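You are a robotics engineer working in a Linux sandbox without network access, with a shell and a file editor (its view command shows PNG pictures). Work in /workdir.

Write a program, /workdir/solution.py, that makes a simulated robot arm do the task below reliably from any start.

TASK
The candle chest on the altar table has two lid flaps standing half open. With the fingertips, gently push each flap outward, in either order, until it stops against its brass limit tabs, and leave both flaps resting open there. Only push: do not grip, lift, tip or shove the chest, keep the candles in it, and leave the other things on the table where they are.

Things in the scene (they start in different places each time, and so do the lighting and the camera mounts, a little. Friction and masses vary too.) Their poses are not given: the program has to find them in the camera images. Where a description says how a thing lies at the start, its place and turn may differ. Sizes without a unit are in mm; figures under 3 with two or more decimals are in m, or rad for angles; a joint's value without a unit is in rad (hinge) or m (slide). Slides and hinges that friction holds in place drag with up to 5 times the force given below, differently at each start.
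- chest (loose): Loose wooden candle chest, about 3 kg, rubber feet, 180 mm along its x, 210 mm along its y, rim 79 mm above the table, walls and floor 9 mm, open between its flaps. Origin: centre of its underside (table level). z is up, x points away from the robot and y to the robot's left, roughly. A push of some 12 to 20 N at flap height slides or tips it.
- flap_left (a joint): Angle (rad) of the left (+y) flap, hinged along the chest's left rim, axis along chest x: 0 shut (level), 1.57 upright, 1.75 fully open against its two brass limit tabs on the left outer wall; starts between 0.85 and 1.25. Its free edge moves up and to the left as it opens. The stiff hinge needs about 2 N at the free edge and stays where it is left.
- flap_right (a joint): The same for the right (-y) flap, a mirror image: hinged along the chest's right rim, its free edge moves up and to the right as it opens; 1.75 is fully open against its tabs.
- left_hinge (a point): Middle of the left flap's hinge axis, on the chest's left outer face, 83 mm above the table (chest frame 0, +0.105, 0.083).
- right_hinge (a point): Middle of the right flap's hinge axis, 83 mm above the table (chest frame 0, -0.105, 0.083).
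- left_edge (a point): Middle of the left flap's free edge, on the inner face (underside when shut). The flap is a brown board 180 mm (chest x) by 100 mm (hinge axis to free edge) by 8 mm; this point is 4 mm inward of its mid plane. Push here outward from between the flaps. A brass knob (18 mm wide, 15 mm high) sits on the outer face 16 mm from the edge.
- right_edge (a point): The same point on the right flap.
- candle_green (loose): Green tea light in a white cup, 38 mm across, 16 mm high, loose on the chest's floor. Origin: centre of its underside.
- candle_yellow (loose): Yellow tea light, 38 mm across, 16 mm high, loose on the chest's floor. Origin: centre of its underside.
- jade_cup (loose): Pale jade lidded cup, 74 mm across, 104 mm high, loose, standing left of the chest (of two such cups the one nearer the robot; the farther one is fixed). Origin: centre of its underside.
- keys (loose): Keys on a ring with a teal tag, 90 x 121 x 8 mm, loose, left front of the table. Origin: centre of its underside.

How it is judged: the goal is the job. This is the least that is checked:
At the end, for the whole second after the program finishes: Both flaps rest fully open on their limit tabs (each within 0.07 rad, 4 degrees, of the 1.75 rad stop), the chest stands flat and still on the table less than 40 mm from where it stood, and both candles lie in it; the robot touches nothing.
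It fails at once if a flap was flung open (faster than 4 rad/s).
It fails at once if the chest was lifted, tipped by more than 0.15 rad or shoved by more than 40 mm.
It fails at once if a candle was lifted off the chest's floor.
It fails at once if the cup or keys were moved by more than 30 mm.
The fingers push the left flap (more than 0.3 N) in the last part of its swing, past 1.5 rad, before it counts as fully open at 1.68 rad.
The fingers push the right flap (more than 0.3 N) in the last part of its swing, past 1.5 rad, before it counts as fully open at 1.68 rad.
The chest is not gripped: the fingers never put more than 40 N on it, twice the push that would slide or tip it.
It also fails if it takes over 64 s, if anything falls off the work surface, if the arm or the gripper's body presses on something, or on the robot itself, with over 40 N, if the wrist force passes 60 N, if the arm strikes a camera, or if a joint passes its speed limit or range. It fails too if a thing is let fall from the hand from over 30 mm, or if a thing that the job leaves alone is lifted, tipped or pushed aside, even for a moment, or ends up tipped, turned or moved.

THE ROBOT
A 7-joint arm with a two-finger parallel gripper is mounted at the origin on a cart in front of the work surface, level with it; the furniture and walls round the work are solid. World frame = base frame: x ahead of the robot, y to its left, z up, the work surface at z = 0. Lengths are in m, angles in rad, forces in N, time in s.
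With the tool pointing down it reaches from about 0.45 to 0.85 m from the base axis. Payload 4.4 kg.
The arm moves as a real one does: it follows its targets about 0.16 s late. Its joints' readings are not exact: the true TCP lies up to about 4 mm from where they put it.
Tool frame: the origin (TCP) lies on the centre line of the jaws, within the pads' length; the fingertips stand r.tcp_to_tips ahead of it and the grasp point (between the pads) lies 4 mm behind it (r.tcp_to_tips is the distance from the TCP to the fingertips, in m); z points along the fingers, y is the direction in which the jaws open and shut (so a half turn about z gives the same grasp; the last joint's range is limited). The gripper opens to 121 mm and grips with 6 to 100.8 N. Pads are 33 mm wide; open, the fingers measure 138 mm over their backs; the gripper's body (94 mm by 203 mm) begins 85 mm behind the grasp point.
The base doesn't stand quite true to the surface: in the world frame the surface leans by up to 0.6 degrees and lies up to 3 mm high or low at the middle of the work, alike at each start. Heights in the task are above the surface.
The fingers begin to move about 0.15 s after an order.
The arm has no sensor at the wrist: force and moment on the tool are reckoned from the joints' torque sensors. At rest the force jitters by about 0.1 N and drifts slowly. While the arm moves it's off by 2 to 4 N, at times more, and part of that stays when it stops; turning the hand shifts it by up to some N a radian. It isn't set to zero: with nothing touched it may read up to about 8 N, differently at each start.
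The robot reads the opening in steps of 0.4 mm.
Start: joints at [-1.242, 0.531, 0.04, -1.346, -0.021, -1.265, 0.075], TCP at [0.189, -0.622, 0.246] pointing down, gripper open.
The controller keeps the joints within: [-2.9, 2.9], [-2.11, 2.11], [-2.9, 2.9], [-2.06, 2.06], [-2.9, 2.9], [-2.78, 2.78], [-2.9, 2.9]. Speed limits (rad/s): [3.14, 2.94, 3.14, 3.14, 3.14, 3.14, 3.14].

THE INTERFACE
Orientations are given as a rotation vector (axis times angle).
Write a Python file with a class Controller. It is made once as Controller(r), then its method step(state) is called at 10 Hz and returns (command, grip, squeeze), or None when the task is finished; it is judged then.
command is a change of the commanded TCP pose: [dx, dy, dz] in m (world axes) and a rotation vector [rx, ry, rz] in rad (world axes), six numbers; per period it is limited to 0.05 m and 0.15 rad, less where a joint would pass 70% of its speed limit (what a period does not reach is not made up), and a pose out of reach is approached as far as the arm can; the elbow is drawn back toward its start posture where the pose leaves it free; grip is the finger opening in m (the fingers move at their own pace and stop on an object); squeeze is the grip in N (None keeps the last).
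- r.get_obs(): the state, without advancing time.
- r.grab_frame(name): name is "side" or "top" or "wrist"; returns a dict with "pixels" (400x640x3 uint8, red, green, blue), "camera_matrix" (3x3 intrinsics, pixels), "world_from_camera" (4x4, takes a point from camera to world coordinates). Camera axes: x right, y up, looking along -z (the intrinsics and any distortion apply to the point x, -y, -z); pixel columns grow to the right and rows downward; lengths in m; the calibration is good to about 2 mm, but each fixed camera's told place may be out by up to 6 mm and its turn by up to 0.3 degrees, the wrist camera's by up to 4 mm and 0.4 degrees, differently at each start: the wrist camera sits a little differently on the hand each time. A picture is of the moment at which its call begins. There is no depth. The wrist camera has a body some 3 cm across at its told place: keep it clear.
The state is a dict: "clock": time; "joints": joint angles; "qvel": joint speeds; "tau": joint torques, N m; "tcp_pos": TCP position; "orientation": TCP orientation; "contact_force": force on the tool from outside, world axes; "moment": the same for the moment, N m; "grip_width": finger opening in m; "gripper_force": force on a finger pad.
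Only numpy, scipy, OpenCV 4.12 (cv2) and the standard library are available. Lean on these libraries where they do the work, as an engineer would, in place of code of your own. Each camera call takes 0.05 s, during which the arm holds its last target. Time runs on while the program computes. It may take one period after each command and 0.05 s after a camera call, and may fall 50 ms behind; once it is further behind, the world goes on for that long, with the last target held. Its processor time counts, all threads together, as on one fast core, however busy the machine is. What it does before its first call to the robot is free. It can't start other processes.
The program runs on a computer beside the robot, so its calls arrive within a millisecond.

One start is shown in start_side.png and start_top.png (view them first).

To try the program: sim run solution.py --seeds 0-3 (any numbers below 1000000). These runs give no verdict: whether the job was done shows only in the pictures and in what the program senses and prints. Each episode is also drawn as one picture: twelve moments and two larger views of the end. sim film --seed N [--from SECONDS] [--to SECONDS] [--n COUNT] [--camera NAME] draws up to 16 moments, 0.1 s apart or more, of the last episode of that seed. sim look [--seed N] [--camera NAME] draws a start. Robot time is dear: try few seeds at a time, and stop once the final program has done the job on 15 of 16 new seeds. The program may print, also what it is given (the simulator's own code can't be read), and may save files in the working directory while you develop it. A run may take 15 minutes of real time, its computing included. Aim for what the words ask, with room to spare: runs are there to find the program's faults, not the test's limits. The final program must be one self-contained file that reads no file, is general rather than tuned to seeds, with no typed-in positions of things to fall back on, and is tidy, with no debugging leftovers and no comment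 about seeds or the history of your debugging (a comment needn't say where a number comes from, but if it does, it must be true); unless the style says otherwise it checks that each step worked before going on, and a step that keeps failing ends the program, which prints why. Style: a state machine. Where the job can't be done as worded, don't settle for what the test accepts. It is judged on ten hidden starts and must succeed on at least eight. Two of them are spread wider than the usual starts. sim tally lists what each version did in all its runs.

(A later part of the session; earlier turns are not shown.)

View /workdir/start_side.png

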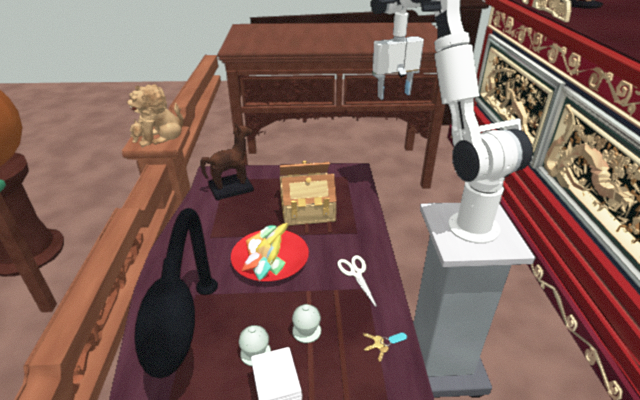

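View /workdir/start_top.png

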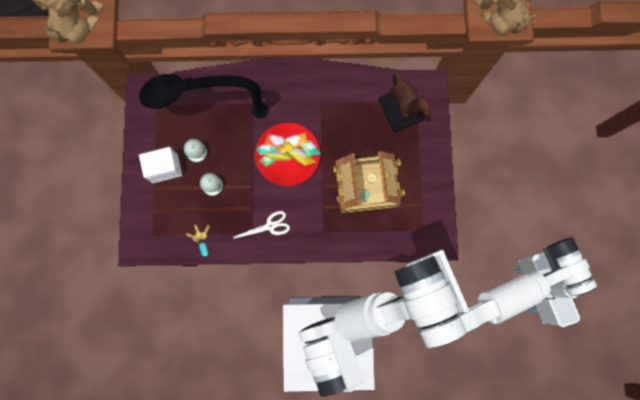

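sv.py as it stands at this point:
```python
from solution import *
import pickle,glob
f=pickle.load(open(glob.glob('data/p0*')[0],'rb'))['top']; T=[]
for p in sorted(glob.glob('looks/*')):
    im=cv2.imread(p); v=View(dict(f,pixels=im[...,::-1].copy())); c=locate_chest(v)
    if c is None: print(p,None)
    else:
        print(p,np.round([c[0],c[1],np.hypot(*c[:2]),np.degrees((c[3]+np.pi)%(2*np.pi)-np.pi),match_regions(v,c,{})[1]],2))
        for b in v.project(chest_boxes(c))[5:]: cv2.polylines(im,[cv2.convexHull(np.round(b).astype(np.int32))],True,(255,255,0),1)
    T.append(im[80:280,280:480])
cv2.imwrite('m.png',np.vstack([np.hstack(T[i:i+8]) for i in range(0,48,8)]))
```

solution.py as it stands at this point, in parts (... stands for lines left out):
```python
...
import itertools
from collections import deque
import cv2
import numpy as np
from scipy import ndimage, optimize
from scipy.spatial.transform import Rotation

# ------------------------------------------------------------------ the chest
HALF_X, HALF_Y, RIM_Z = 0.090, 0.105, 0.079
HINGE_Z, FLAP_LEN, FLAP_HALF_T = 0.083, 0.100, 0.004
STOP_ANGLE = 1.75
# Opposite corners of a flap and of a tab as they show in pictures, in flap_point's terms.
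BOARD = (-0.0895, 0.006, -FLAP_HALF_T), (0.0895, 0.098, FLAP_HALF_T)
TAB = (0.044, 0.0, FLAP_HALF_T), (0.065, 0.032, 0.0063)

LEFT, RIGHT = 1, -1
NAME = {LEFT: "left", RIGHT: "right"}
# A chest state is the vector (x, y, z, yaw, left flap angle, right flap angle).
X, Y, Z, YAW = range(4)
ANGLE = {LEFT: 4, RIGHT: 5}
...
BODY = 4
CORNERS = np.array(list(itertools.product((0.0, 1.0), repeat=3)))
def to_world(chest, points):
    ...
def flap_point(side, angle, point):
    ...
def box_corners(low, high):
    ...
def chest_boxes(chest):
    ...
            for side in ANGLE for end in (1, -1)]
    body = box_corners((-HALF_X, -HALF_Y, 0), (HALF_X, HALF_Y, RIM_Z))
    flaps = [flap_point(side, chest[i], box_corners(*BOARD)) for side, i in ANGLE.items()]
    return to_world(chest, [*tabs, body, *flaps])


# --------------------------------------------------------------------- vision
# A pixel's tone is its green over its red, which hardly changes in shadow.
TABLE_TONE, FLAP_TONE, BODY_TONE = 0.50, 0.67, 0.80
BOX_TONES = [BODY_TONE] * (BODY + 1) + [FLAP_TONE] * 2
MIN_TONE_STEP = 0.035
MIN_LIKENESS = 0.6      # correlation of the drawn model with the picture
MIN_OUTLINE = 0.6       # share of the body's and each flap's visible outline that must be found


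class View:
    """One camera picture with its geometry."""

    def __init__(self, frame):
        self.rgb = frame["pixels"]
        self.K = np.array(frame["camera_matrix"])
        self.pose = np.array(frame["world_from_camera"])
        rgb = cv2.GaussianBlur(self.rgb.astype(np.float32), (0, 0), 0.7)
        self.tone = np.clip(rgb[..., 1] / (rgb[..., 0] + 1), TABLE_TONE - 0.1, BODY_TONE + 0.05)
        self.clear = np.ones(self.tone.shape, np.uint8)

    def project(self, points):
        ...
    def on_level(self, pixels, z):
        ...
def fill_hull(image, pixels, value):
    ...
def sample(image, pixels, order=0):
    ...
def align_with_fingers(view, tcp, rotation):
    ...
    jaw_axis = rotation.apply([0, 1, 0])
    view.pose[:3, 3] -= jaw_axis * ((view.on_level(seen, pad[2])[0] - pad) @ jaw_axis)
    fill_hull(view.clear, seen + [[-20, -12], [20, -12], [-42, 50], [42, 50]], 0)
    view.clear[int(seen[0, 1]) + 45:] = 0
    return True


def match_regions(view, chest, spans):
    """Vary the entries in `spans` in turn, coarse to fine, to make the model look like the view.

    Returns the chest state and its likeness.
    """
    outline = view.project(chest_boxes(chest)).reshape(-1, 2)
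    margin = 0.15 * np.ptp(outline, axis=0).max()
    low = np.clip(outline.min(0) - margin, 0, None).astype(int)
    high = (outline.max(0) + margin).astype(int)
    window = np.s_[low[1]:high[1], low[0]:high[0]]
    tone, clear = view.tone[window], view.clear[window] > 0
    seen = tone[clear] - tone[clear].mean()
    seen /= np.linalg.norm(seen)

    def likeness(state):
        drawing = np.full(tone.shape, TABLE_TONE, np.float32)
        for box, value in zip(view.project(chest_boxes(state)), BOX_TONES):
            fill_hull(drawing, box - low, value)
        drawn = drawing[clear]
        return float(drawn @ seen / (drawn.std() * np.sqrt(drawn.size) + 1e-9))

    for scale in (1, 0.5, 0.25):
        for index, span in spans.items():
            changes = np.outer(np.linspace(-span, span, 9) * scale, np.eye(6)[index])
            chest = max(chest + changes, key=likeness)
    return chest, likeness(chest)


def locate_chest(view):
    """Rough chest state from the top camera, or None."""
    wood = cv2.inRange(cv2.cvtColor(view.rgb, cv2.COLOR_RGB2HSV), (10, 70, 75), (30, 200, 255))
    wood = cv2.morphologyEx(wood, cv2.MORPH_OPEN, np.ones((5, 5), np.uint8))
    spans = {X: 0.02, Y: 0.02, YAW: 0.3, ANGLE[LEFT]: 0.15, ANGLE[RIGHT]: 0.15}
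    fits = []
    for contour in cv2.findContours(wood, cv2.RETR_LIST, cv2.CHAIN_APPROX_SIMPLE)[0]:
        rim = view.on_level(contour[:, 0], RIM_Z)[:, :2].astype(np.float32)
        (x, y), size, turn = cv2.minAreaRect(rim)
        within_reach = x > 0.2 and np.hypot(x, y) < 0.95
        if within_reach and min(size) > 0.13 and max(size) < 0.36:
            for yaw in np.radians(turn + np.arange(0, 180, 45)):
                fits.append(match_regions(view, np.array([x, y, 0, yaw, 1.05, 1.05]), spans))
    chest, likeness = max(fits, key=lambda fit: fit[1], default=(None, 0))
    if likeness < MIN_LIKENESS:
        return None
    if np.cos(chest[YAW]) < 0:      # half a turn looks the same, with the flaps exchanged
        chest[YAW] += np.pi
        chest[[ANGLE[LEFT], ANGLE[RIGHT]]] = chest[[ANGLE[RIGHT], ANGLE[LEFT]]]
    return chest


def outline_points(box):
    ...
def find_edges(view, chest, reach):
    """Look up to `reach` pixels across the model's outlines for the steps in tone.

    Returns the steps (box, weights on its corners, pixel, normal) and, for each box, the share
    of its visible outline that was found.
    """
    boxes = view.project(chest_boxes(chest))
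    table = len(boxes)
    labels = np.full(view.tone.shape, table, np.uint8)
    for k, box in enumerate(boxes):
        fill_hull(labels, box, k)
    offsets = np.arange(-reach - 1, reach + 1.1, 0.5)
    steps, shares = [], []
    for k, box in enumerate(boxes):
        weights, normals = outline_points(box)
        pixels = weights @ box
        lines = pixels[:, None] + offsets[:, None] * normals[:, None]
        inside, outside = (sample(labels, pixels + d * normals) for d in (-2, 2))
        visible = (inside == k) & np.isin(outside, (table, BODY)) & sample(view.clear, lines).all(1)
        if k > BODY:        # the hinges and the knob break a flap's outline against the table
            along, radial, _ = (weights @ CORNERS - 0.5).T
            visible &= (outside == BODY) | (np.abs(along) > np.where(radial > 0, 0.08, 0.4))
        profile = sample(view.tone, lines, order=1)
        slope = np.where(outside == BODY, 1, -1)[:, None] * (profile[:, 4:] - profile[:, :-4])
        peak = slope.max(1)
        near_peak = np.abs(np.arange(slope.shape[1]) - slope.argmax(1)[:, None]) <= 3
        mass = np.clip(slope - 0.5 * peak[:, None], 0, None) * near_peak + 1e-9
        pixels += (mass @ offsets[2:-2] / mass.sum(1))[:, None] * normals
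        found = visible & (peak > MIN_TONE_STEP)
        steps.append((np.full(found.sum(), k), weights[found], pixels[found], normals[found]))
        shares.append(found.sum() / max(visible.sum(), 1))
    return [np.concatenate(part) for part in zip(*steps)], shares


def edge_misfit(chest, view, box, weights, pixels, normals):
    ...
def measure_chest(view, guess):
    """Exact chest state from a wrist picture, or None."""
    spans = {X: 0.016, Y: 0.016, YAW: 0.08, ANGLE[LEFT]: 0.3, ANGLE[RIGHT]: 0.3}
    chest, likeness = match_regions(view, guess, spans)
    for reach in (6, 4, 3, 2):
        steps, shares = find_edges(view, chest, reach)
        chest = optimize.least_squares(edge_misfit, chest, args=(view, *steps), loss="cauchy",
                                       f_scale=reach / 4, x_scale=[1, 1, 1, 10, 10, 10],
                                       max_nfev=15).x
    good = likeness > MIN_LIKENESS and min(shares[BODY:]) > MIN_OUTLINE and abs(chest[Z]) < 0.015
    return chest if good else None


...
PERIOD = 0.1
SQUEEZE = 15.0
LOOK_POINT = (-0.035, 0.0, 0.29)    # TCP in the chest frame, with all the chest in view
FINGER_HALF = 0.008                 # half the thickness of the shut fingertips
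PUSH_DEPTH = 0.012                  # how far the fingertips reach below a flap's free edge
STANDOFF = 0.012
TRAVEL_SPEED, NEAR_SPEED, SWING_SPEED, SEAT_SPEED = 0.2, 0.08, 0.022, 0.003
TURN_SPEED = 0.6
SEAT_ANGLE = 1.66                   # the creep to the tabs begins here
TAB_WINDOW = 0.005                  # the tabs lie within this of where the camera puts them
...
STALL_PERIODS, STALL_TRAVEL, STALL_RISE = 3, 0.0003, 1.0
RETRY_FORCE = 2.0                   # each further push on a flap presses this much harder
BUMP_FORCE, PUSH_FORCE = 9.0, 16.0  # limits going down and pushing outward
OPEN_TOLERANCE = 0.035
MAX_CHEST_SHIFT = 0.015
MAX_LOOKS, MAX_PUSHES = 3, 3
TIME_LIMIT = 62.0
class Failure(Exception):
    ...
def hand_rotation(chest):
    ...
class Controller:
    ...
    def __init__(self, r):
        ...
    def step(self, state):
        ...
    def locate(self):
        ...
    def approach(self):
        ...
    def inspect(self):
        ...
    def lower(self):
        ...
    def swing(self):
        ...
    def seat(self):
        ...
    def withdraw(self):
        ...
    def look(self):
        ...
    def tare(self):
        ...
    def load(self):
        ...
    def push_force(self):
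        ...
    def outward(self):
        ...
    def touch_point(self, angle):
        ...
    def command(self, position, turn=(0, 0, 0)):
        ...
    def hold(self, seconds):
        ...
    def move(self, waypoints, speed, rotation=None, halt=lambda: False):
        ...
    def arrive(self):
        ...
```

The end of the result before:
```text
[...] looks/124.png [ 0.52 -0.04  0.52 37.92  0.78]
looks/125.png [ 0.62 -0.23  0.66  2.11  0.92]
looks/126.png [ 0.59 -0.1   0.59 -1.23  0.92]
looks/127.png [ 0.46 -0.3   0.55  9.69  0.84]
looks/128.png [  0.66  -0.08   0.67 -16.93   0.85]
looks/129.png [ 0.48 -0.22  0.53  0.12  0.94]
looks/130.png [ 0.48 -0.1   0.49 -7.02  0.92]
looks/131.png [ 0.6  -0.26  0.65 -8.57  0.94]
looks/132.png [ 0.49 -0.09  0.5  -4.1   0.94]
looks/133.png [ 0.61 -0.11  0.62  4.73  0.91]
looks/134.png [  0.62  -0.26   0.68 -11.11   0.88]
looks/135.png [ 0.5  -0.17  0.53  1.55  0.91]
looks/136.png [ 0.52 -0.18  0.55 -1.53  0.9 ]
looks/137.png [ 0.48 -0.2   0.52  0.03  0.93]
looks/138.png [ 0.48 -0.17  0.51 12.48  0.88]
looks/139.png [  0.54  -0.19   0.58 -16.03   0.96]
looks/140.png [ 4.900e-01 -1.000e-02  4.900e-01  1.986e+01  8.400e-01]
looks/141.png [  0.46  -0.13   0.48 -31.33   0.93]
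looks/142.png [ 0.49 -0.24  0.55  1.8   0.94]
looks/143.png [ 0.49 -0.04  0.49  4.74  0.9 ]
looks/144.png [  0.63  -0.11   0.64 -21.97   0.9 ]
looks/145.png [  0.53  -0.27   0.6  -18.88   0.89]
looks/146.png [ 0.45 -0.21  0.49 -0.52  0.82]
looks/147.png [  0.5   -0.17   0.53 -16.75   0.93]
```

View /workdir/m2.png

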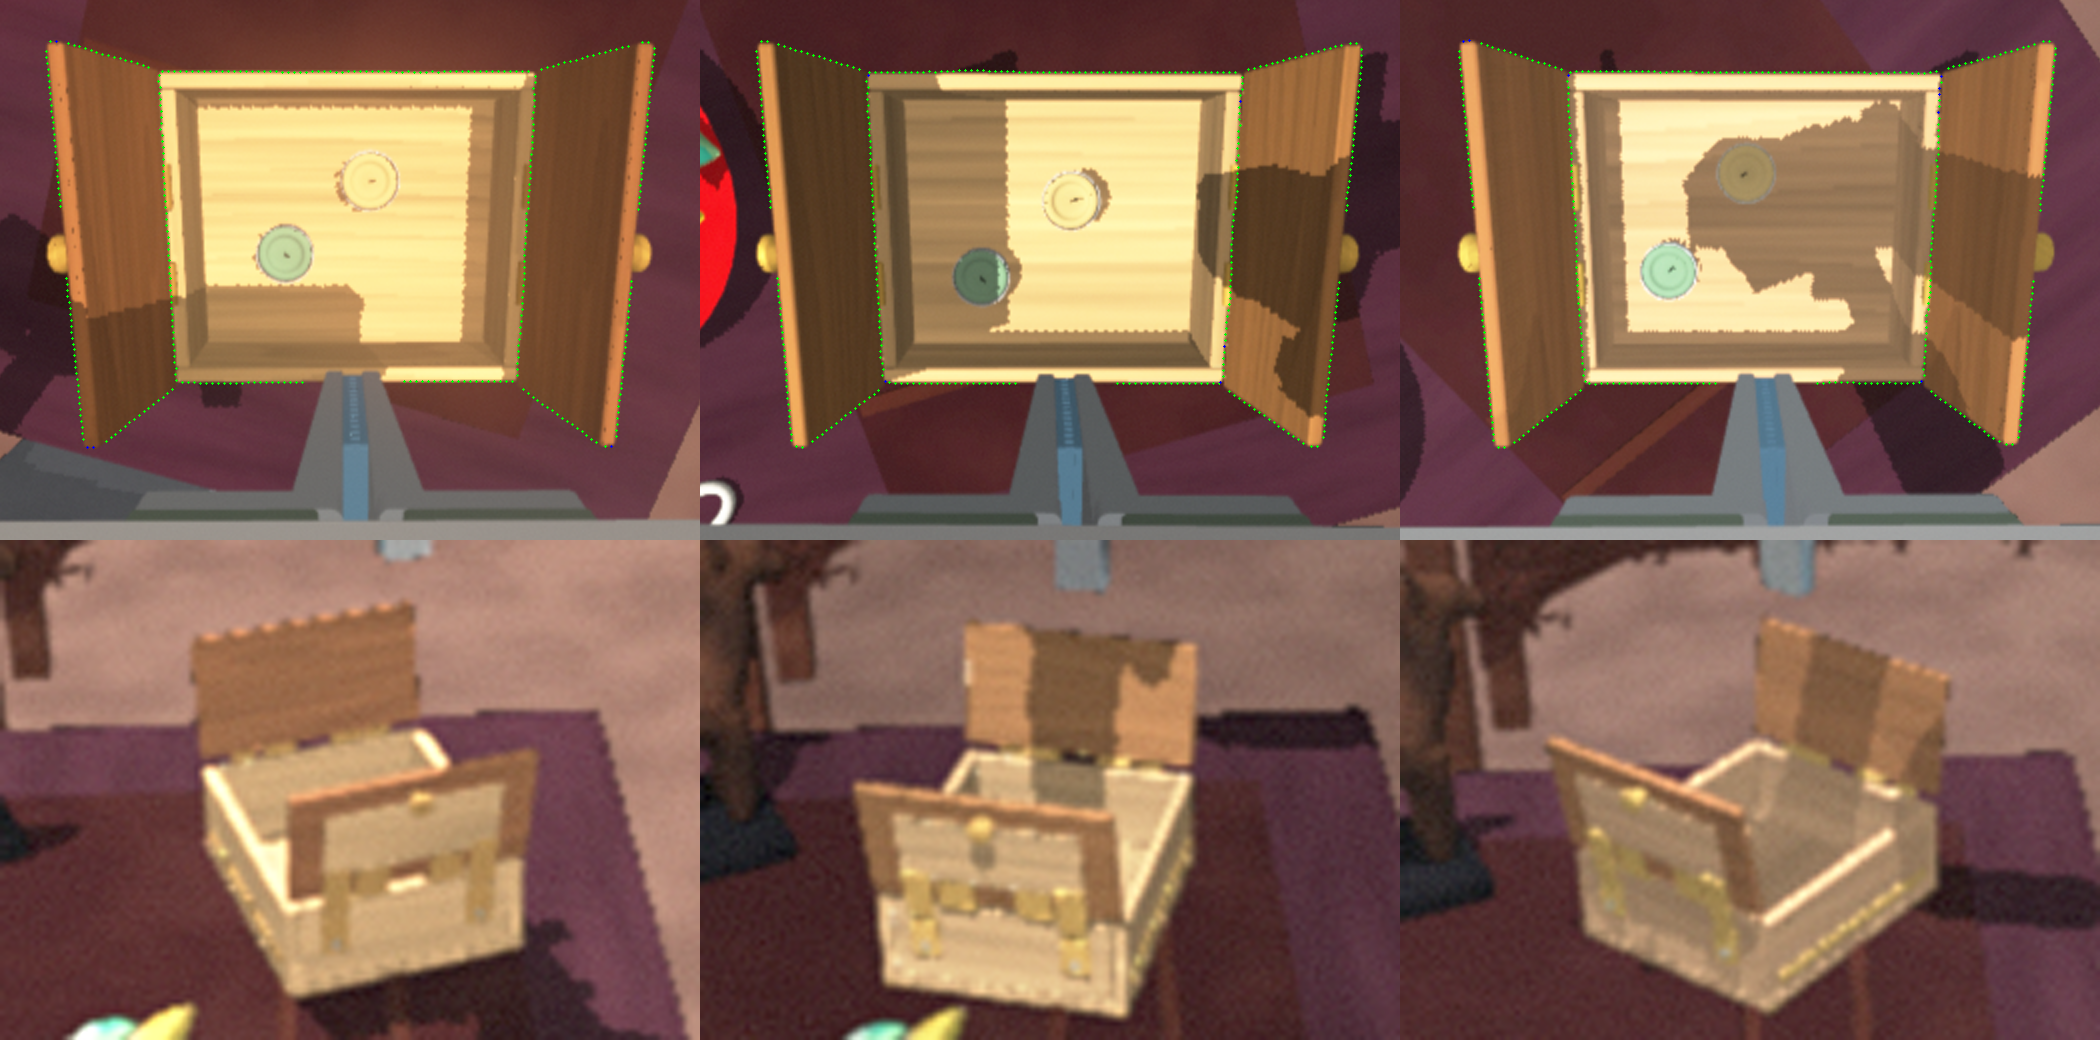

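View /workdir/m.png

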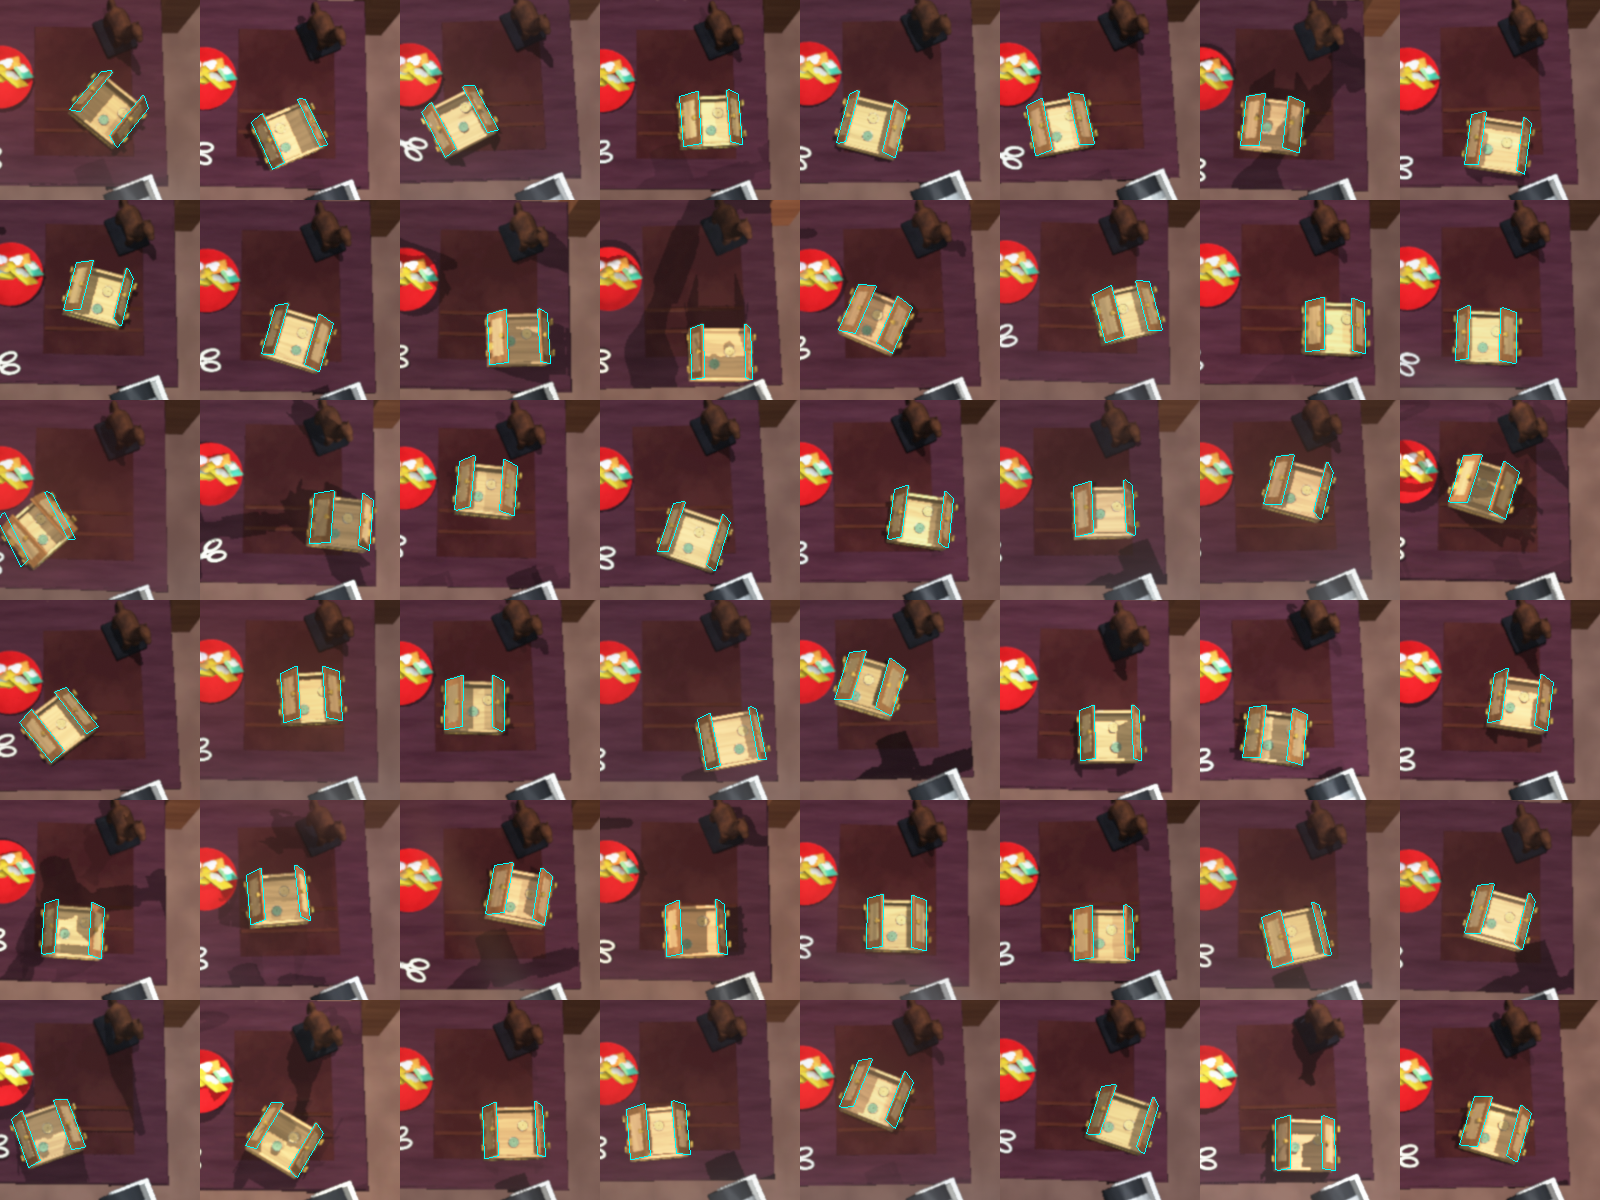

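```bash
cd /workdir; sim run dev.py --seeds 116-117; python3 -c "
import cv2,numpy as np,pickle,glob,os
def yl(rgb):
    x=cv2.GaussianBlur(rgb.astype(np.float32),(0,0),.7); q=(x[...,1]-x[...,2])/(x[...,0]+1)
    return cv2.applyColorMap(np.clip((q+.1)/.5*255,0,255).astype(np.uint8),cv2.COLORMAP_JET)
cols=[]
for f in sorted(glob.glob('data/r_*'),key=os.path.getmtime)[-4:]:
    fr,_=pickle.load(open(f,'rb')); W=[x[2]['pixels'] for x in fr if x[0]=='wrist']
    a=W[0][20:300,100:560];b=W[-1][20:300,100:560];t=fr[0][2]['pixels'][60:300,100:560]
    cols.append(np.vstack([a[...,::-1],yl(a),b[...,::-1],yl(b),yl(t)]))
cv2.imwrite('m.png',np.hstack(cols))"
```

View /workdir/m.png

```text
seed 116: ran (8.92 s, 0.33 s of it while the program computed)
  peaks (forces smoothed over 0.04 s; joint_speed as a share of its limit): {'wrist_N': 1.01, 'joint_speed': 0.14}
  printed:
    Stopped: the wrist camera cannot measure the chest
    data/r_-2.7592_2.6423.pkl [ 0.492 -0.004  0.     1.009  1.312  1.312]
seed 117: ran (29.91 s, 0.11 s of it while the program computed)
  peaks (forces smoothed over 0.04 s; joint_speed as a share of its limit): {'wrist_N': 12.3, 'joint_speed': 0.12}
  printed:
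    Flaps at 0.936 (left) and 1.027 (right) rad; chest moved 0.0 mm
    The left flap met its tabs at 6.4 N
    Flaps at 1.746 (left) and 1.023 (right) rad; chest moved 0.4 mm
    The right flap met its tabs at 6.9 N
    Stopped: the wrist camera cannot measure the chest
    data/r_0.5236_-0.3397.pkl [ 5.240e-01 -3.400e-01 -5.000e-03  6.171e+00  1.746e+00  1.750e+00]
seed 116 drawn, picture: /workdir/pics/film_12_116.png
seed 117 drawn, picture: /workdir/pics/film_12_117.png
2 run
```

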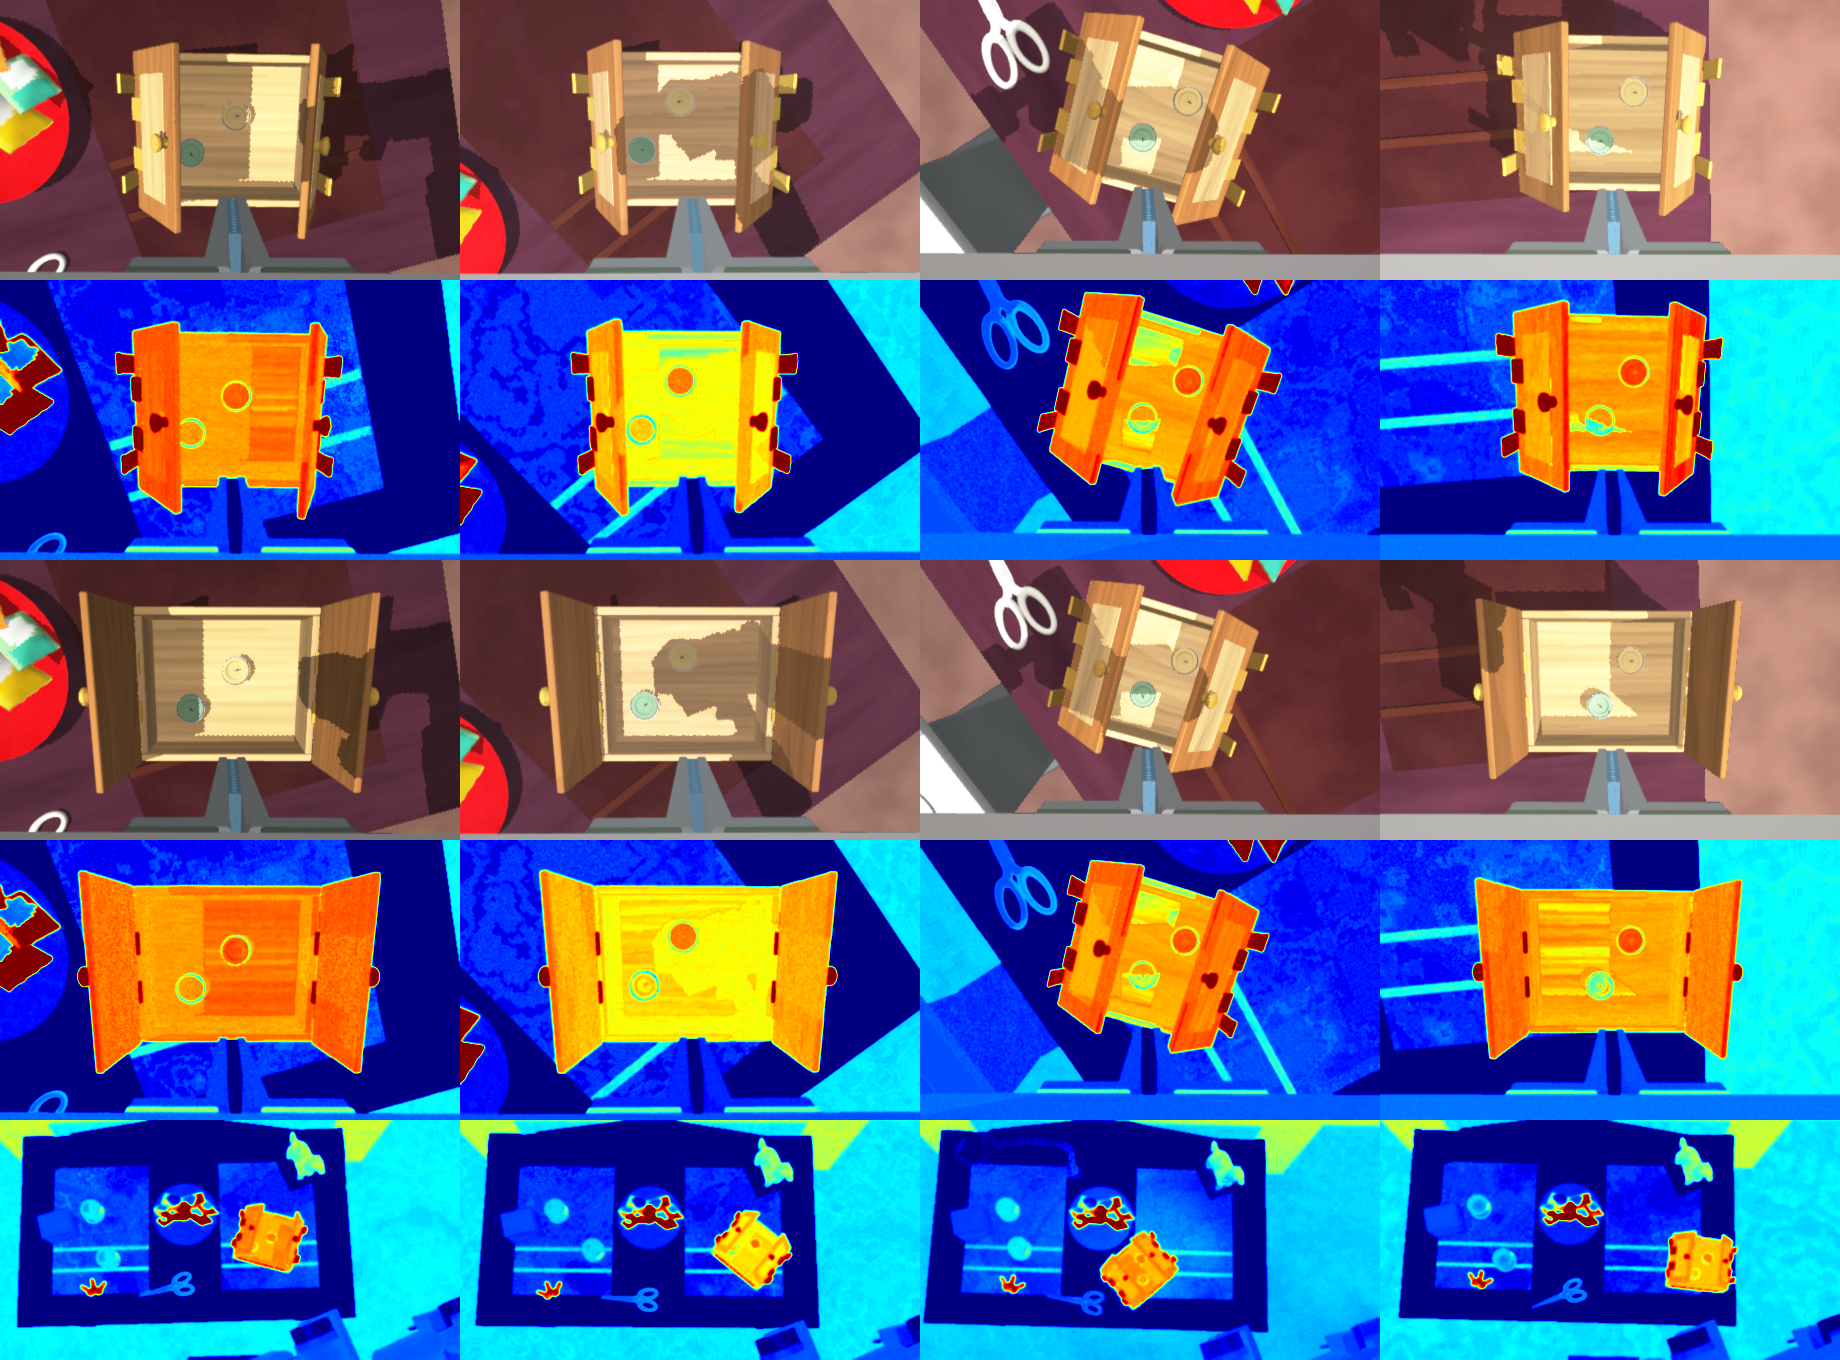

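```bash
cd /workdir; python3 - <<'E'
s=open('solution.py').read()
def rep(a,b):
    global s
    assert a in s,a
    s=s.replace(a,b)
rep("""# A pixel's tone is its green over its red, which hardly changes in shadow.
""","""# Two colour ratios that hardly change in shadow are used. Yellowness, (green - blue) / red,
# tells the chest from what lies behind it; tone, green / red, tells the flaps from the body.
BACKGROUND_YELLOW, WOOD_YELLOW = 0.10, 0.20
""")
rep("""        rgb = cv2.GaussianBlur(self.rgb.astype(np.float32), (0, 0), 0.7)
        self.tone = np.clip(rgb[..., 1] / (rgb[..., 0] + 1), TABLE_TONE - 0.1, BODY_TONE + 0.05)
""","""        red, green, blue = cv2.split(cv2.GaussianBlur(self.rgb.astype(np.float32), (0, 0), 0.7))
        self.yellow = np.clip((green - blue) / (red + 1), -0.05, 0.3)
        self.tone = np.clip(green / (red + 1), TABLE_TONE, BODY_TONE + 0.05)
""")
rep("MIN_TONE_STEP = 0.035","MIN_STEP = 0.035        # least change of either ratio across an outline")
rep("MIN_TONE_STEP","MIN_STEP")
rep("""    tone, clear = view.tone[window], view.clear[window] > 0
""","""    wood = np.interp(view.yellow[window], (BACKGROUND_YELLOW, WOOD_YELLOW), (0, 1))
    tone = (TABLE_TONE + wood * (view.tone[window] - TABLE_TONE)).astype(np.float32)
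    clear = view.clear[window] > 0
""")
a=s.index("    wood = cv2.inRange"); b=s.index("    chest, likeness = max(fits")
s=s[:a]+'''    spans = {YAW: 0.3, X: 0.02, Y: 0.02, ANGLE[LEFT]: 0.15, ANGLE[RIGHT]: 0.15}
    fits = []
    for level in np.linspace(BACKGROUND_YELLOW, WOOD_YELLOW, 3):
        wood = cv2.morphologyEx(np.uint8(view.yellow > level), cv2.MORPH_OPEN, np.ones((7, 7)))
        for contour in cv2.findContours(wood, cv2.RETR_LIST, cv2.CHAIN_APPROX_SIMPLE)[0]:
            rim = view.on_level(contour[:, 0], RIM_Z)[:, :2].astype(np.float32)
            (x, y), size, turn = cv2.minAreaRect(rim)
            within_reach = x > 0.2 and np.hypot(x, y) < 0.9
            if within_reach and min(size) > 0.16 and max(size) < 0.36:
                for yaw in np.radians(turn + np.arange(0, 180, 45)):
                    fits.append(match_regions(view, np.array([x, y, 0, yaw, 1.05, 1.05]), spans))
'''+s[b:]
rep("""        profile = sample(view.tone, lines, order=1)
        slope = np.where(outside == BODY, 1, -1)[:, None] * (profile[:, 4:] - profile[:, :-4])
""","""        profile = np.where(outside[:, None] == BODY,
                           sample(view.tone, lines, order=1), -sample(view.yellow, lines, order=1))
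        slope = profile[:, 4:] - profile[:, :-4]
""")
rep("for the steps in tone.","for the steps in colour.")
rep("YAW: 0.08, ANGLE","YAW: 0.12, ANGLE")
open('solution.py','w').write(s)
E
python3 sv.py | awk '{print $NF, $(NF-1)}' | tr -d ']' | tr '\n' ';'; echo
cat > rep.py <<'E'
from solution import *
import pickle,glob,os,sys,time
np.set_printoptions(precision=4, suppress=True,linewidth=200)
rng=np.random.default_rng(0)
for f in sorted(glob.glob('data/r_*'),key=os.path.getmtime)[-int(sys.argv[1]):]:
    fr,log=pickle.load(open(f,'rb')); t=time.process_time(); c=locate_chest(View(fr[0][2])); print(f,c,'%.2fs'%(time.process_time()-t))
    W=[x for x in fr if x[0]=='wrist']
    for i,(n,o,F) in enumerate(W):
        v=View(F); assert align_with_fingers(v,o['tcp_pos'],Rotation.from_rotvec(o['orientation']))
        if any(l['name']=='seat' and l['clock']<o['clock'] and l['side']==1 for l in log): c[4]=1.75
        if any(l['name']=='seat' and l['clock']<o['clock'] and l['side']==-1 for l in log): c[5]=1.75
        c=measure_chest(v,c); st,sh=find_edges(v,c,2); e=edge_misfit(c,v,*st)
        D=[measure_chest(v,c+rng.uniform(-1,1,6)*[.018,.018,0,.15,.3,.3]) for _ in range(6)]
        print('   ',c,np.round(sh[4:],2),'like %.2f'%match_regions(v,c,{})[1],'med %.2f'%np.median(abs(e)),'perturbed: none',sum(d is None for d in D),np.max([abs(d-c) for d in D if d is not None],0))
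E
python3 rep.py 5
```

View /workdir/m.png

```text
0.96 -40.42;0.96 23.23; 0.9;0.93 2.88;0.94 -14.09;0.94 11.48;0.93 -5.91;0.96 -8.67;0.95 -15.91;0.96 -17.22;0.93 1.17;0.95 0.13;0.88 -23.55;0.92 12.41;0.94 -2.16;0.94 -2.52;8.80e-01 4.14e+01;0.93 -6.8;0.94 -5.72;0.96 -18.92;0.95 -8.38;0.94 1.25;0.95 -14.9;0.92 -17.35;0.85 37.16;0.94 3.;0.93 -1.21;0.96 10.51;0.91 -16.61;0.95 0.12;0.92 -7.02;0.95 -8.16;0.94 -4.64;0.94 4.5;0.95 -11.67;0.93 1.49;0.93 -1.48;0.94 -0.48;0.95 12.19;0.96 -15.33;9.500e-01 1.964e+01;0.96 -30.42;0.95 1.85;0.94 5.22;0.94 -22.35;0.95 -18.59;0.92 -1.48;0.95 -16.02;
data/r_0.5238_-0.1904.pkl [ 0.52   -0.1801  0.      0.2942  1.2375  1.1625] 1.00s
    [ 0.524  -0.1903  0.0005  0.284   1.2227  1.1469] [1.   0.99 1.  ] like 0.95 med 0.15 perturbed: none 0 [0. 0. 0. 0. 0. 0.]
    [ 0.5241 -0.1907  0.0001  0.2844  1.7446  1.1478] [1. 1. 1.] like 0.95 med 0.13 perturbed: none 0 [0. 0. 0. 0. 0. 0.]
    [ 0.5238 -0.1904 -0.0009  0.2841  1.7453  1.7663] [1. 1. 1.] like 0.96 med 0.17 perturbed: none 0 [0. 0. 0. 0. 0. 0.]
data/r_0.5880_-0.1662.pkl [ 0.596  -0.166   0.      5.9951  0.975   1.2656] 1.42s
    [ 0.5881 -0.1661  0.0012  5.9695  0.9598  1.2209] [1.   0.99 0.99] like 0.94 med 0.21 perturbed: none 2 [0. 0. 0. 0. 0. 0.]
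    [ 0.5878 -0.1669  0.0007  5.9704  1.7425  1.2167] [1.   1.   0.98] like 0.95 med 0.22 perturbed: none 1 [0. 0. 0. 0. 0. 0.]
    [ 0.5879 -0.1664 -0.0008  5.9691  1.7441  1.7588] [1. 1. 1.] like 0.95 med 0.23 perturbed: none 0 [0. 0. 0. 0. 0. 0.]
data/r_0.5738_-0.2297.pkl [ 0.5759 -0.2352  0.      5.5771  1.0969  0.9938] 1.48s
    [ 0.5739 -0.2297  0.0025  5.5794  1.0716  1.0117] [1.   1.   0.99] like 0.93 med 0.24 perturbed: none 1 [0. 0. 0. 0. 0. 0.]
    [ 0.5736 -0.2302  0.0019  5.5789  1.737   1.0085] [1. 1. 1.] like 0.96 med 0.18 perturbed: none 1 [0. 0. 0. 0. 0. 0.]
    [ 0.574  -0.2298  0.0004  5.5793  1.7372  1.7262] [1. 1. 1.] like 0.97 med 0.28 perturbed: none 0 [0. 0. 0. 0. 0. 0.]
data/r_-2.7592_2.6423.pkl [ 0.4981 -0.0061  0.      0.743   0.9     0.8531] 1.47s
    [ 0.5065 -0.0055  0.0006  0.7317  0.8773  0.8566] [1.   1.   0.99] like 0.87 med 0.24 perturbed: none 0 [0.     0.0001 0.0006 0.001  0.0007 0.4034]
    [ 0.5066 -0.0054  0.001   0.7318  0.8777  0.8551] [1.   0.99 0.99] like 0.86 med 0.24 perturbed: none 0 [0. 0. 0. 0. 0. 0.]
    [ 0.5067 -0.0053  0.0013  0.732   0.8781  0.8546] [1.   0.99 1.  ] like 0.86 med 0.22 perturbed: none 0 [0. 0. 0. 0. 0. 0.]
data/r_0.5236_-0.3397.pkl [ 0.5127 -0.3359  0.      6.1863  0.9188  1.0406] 1.26s
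    [ 0.5236 -0.3394 -0.0044  6.1686  0.8571  1.0296] [1.   0.99 1.  ] like 0.93 med 0.18 perturbed: none 0 [0. 0. 0. 0. 0. 0.]
    [ 0.5236 -0.3401 -0.0047  6.1702  1.748   1.0227] [1. 1. 1.] like 0.96 med 0.19 perturbed: none 0 [0. 0. 0. 0. 0. 0.]
    [ 0.5236 -0.34   -0.0055  6.1707  1.7502  1.7522] [1. 1. 1.] like 0.97 med 0.23 perturbed: none 1 [0. 0. 0. 0. 0. 0.]
    [ 0.5237 -0.3399 -0.0048  6.1703  1.7463  1.7504] [1. 1. 1.] like 0.98 med 0.21 perturbed: none 2 [0. 0. 0. 0. 0. 0.]
    [ 0.5238 -0.3399 -0.0045  6.1705  1.7452  1.7499] [1. 1. 1.] like 0.97 med 0.19 perturbed: none 1 [0. 0. 0. 0. 0. 0.]
```

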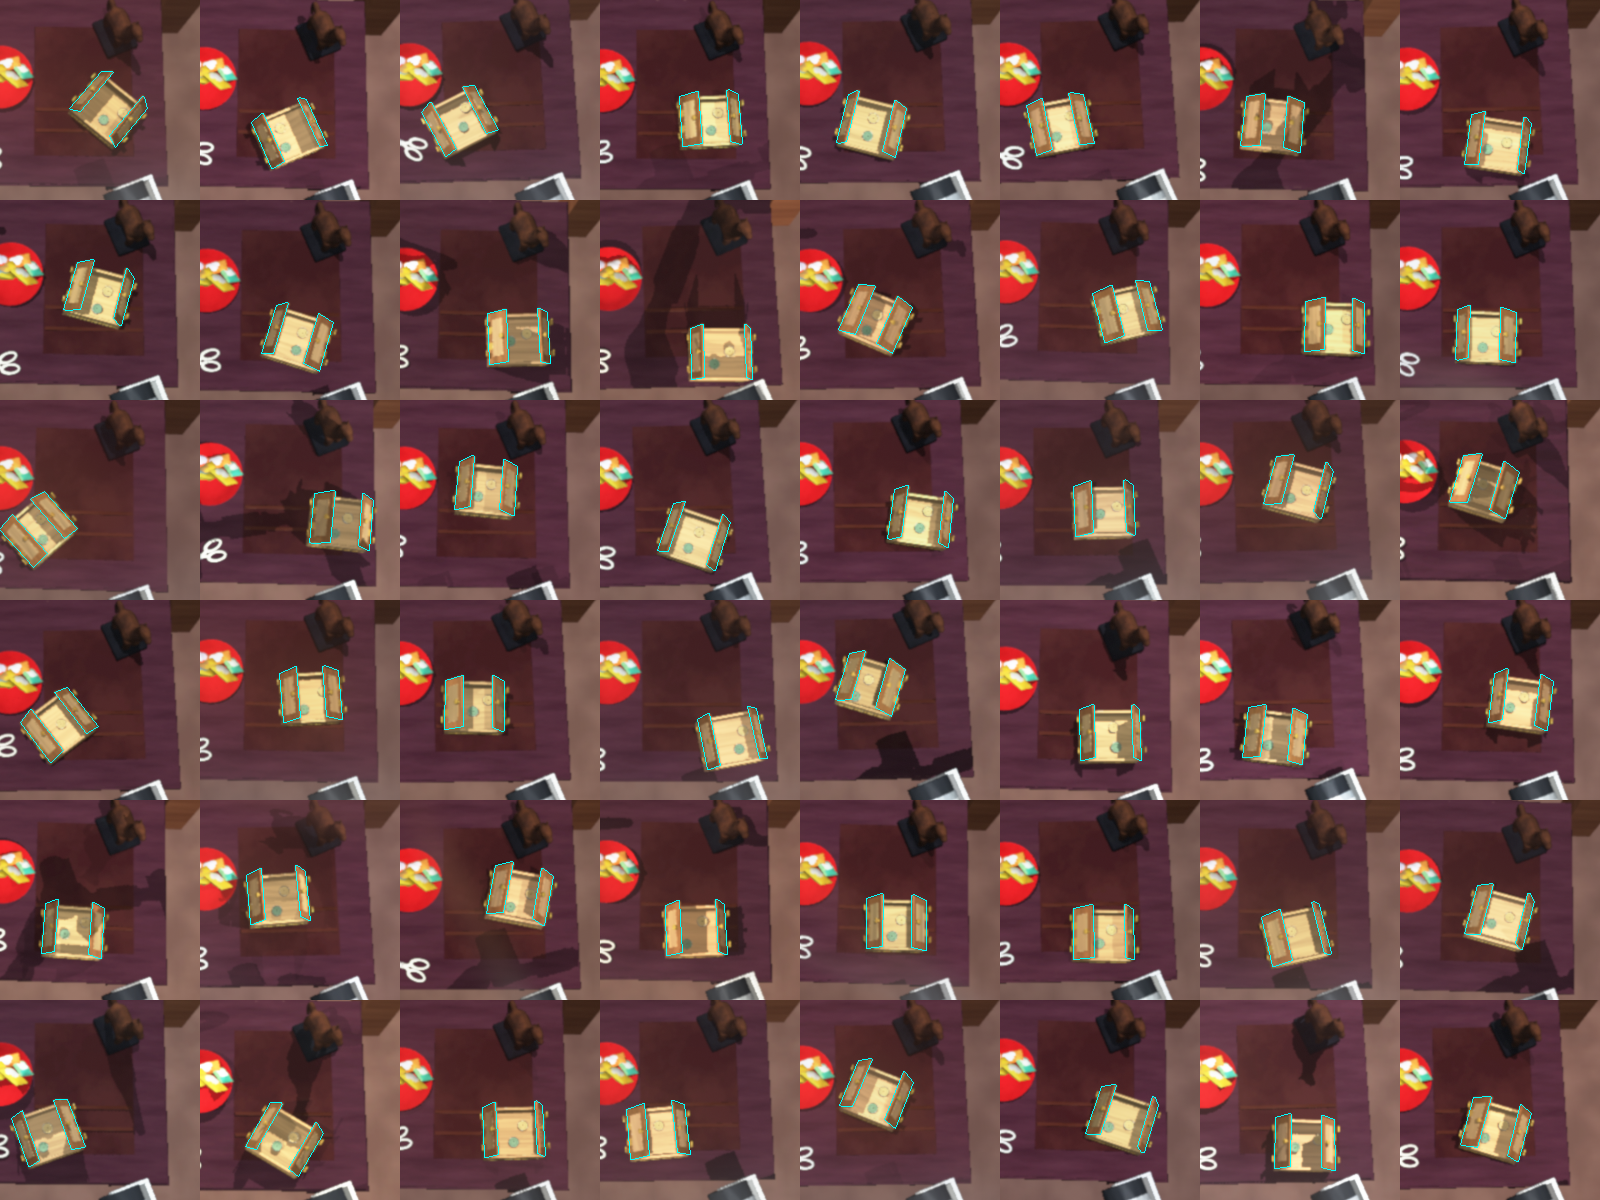

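```bash
cd /workdir; python3 - <<'E'
from solution import *
import pickle
fr,log=pickle.load(open('data/r_-2.7592_2.6423.pkl','rb')); c=locate_chest(View(fr[0][2])); n,o,F=fr[1]
v=View(F); align_with_fingers(v,o['tcp_pos'],Rotation.from_rotvec(o['orientation'])); c=measure_chest(v,c)
xs=np.arange(-90,91)/1e3; rs=np.arange(101)/1e3
for side in (1,-1):
    P=np.array([[x,r,.004] for x in xs for r in rs]); t=sample(v.tone,v.project(to_world(c,flap_point(side,c[ANGLE[side]],P))),1).reshape(181,101)>.74
    print(xs[t[:,40:60].mean(1)>.5][[0,-1]],rs[t[[30,32,148,150]].mean(0)>.5][[0,-1]])
E
```

```text
[-0.065  0.064] [0.    0.079]
[-0.065  0.064] [0.   0.08]
```

```bash
cd /workdir; python3 - <<'E'
s=open('solution.py').read()
def rep(a,b):
    global s
    assert a in s,a
    s=s.replace(a,b)
rep("""# Opposite corners of a flap and of a tab as they show in pictures, in flap_point's terms.
""","""# Opposite corners of a flap, the pale panel on its outer face and a tab, in flap_point's terms.
""")
rep("TAB = (0.044","PANEL = (-0.065, 0.02, FLAP_HALF_T), (0.065, 0.08, FLAP_HALF_T)\nTAB = (0.044")
rep("""        drawn = drawing[clear]
""","""        for side, i in ANGLE.items():
            panel = to_world(state, flap_point(side, state[i], box_corners(*PANEL)))
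            facing = to_world(state, flap_point(side, state[i], (0, 0, 1))) - panel[0]
            if facing @ (view.pose[:3, 3] - panel[0]) > 0:
                fill_hull(drawing, view.project(panel) - low, BODY_TONE)
        drawn = drawing[clear]
""")
rep("""            facing = to_world(state, flap_point(side, state[i], (0, 0, 1))) - panel[0]
            if facing @ (view.pose[:3, 3] - panel[0]) > 0:
""","""            outer_normal = side * np.cross(panel[4] - panel[0], panel[2] - panel[0])
            if outer_normal @ (panel[0] - view.pose[:3, 3]) > 0:
""".replace("outer_normal = side *","outer_normal = -side *").replace("(panel[0] - view.pose[:3, 3])","(view.pose[:3, 3] - panel[0])"))
rep("def match_regions(view, chest, spans):","def match_regions(view, chest, spans, scales=(1, 0.5, 0.25)):")
rep("for scale in (1, 0.5, 0.25):","for scale in scales:")
rep("match_regions(view, guess, spans)","match_regions(view, guess, spans, scales=(1, 1, 0.5, 0.5, 0.25))")
rep("MIN_OUTLINE = 0.6 ","MIN_OUTLINE = 0.75")
rep("MIN_OUTLINE = 0.75      #","MIN_OUTLINE = 0.75      #")
open('solution.py','w').write(s)
from importlib import import_module
m=import_module('solution'); import numpy as np
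for side in (1,-1):
    p=m.flap_point(side,0.3,m.box_corners(*m.PANEL)); print(-side*np.cross(p[4]-p[0],p[2]-p[0]))
E
python3 rep.py 5
```

```text
[-0.          0.00230506  0.00745162]
[ 0.         -0.00230506  0.00745162]
data/r_0.5238_-0.1904.pkl [ 0.52   -0.1801  0.      0.2942  1.2375  1.1625] 2.34s
    [ 0.524  -0.1903  0.0005  0.284   1.2227  1.1469] [1.   0.99 1.  ] like 0.96 med 0.15 perturbed: none 0 [0. 0. 0. 0. 0. 0.]
    [ 0.5241 -0.1907  0.0001  0.2844  1.7446  1.1478] [1. 1. 1.] like 0.96 med 0.13 perturbed: none 0 [0. 0. 0. 0. 0. 0.]
    [ 0.5238 -0.1904 -0.0009  0.2841  1.7453  1.7663] [1. 1. 1.] like 0.96 med 0.17 perturbed: none 0 [0. 0. 0. 0. 0. 0.]
data/r_0.5880_-0.1662.pkl [ 0.596  -0.1662  0.      5.9911  0.9937  1.2563] 2.95s
    [ 0.5881 -0.1661  0.0012  5.9695  0.9598  1.2209] [1.   0.99 0.99] like 0.97 med 0.21 perturbed: none 0 [0. 0. 0. 0. 0. 0.]
    [ 0.5878 -0.1669  0.0007  5.9704  1.7425  1.2167] [1.   1.   0.98] like 0.95 med 0.22 perturbed: none 1 [0. 0. 0. 0. 0. 0.]
    [ 0.5879 -0.1664 -0.0008  5.9691  1.7441  1.7588] [1. 1. 1.] like 0.95 med 0.23 perturbed: none 0 [0. 0. 0. 0. 0. 0.]
data/r_0.5738_-0.2297.pkl [ 0.5759 -0.2352  0.      5.5771  1.0969  1.0219] 2.73s
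    [ 0.5739 -0.2297  0.0025  5.5794  1.0716  1.0117] [1.   1.   0.99] like 0.96 med 0.24 perturbed: none 0 [0. 0. 0. 0. 0. 0.]
    [ 0.5736 -0.2302  0.0019  5.5789  1.737   1.0085] [1. 1. 1.] like 0.97 med 0.18 perturbed: none 0 [0. 0. 0. 0. 0. 0.]
    [ 0.574  -0.2298  0.0004  5.5793  1.7372  1.7262] [1. 1. 1.] like 0.97 med 0.28 perturbed: none 0 [0. 0. 0. 0. 0. 0.]
data/r_-2.7592_2.6423.pkl [ 0.4994 -0.0073  0.      0.743   0.9281  0.8438] 2.68s
    [ 0.5065 -0.0055  0.0006  0.7317  0.8773  0.8566] [1.   1.   0.99] like 0.91 med 0.24 perturbed: none 0 [0. 0. 0. 0. 0. 0.]
    [ 0.5066 -0.0054  0.001   0.7318  0.8777  0.8551] [1.   0.99 0.99] like 0.90 med 0.24 perturbed: none 0 [0. 0. 0. 0. 0. 0.]
    [ 0.5067 -0.0053  0.0013  0.732   0.8781  0.8546] [1.   0.99 1.  ] like 0.91 med 0.22 perturbed: none 0 [0. 0. 0. 0. 0. 0.]
data/r_0.5236_-0.3397.pkl [ 0.5127 -0.3359  0.      6.1863  0.9094  1.0406] 2.14s
    [ 0.5236 -0.3394 -0.0044  6.1686  0.8571  1.0296] [1.   0.99 1.  ] like 0.96 med 0.18 perturbed: none 0 [0. 0. 0. 0. 0. 0.]
    [ 0.5236 -0.3401 -0.0047  6.1702  1.748   1.0227] [1. 1. 1.] like 0.97 med 0.19 perturbed: none 0 [0. 0. 0. 0. 0. 0.]
    [ 0.5236 -0.34   -0.0055  6.1707  1.7502  1.7522] [1. 1. 1.] like 0.97 med 0.23 perturbed: none 1 [0. 0. 0. 0. 0. 0.]
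    [ 0.5237 -0.3399 -0.0048  6.1703  1.7463  1.7504] [1. 1. 1.] like 0.98 med 0.21 perturbed: none 3 [0. 0. 0. 0. 0. 0.]
    [ 0.5238 -0.3399 -0.0045  6.1705  1.7452  1.7499] [1. 1. 1.] like 0.97 med 0.19 perturbed: none 1 [0. 0. 0. 0. 0. 0.]
```

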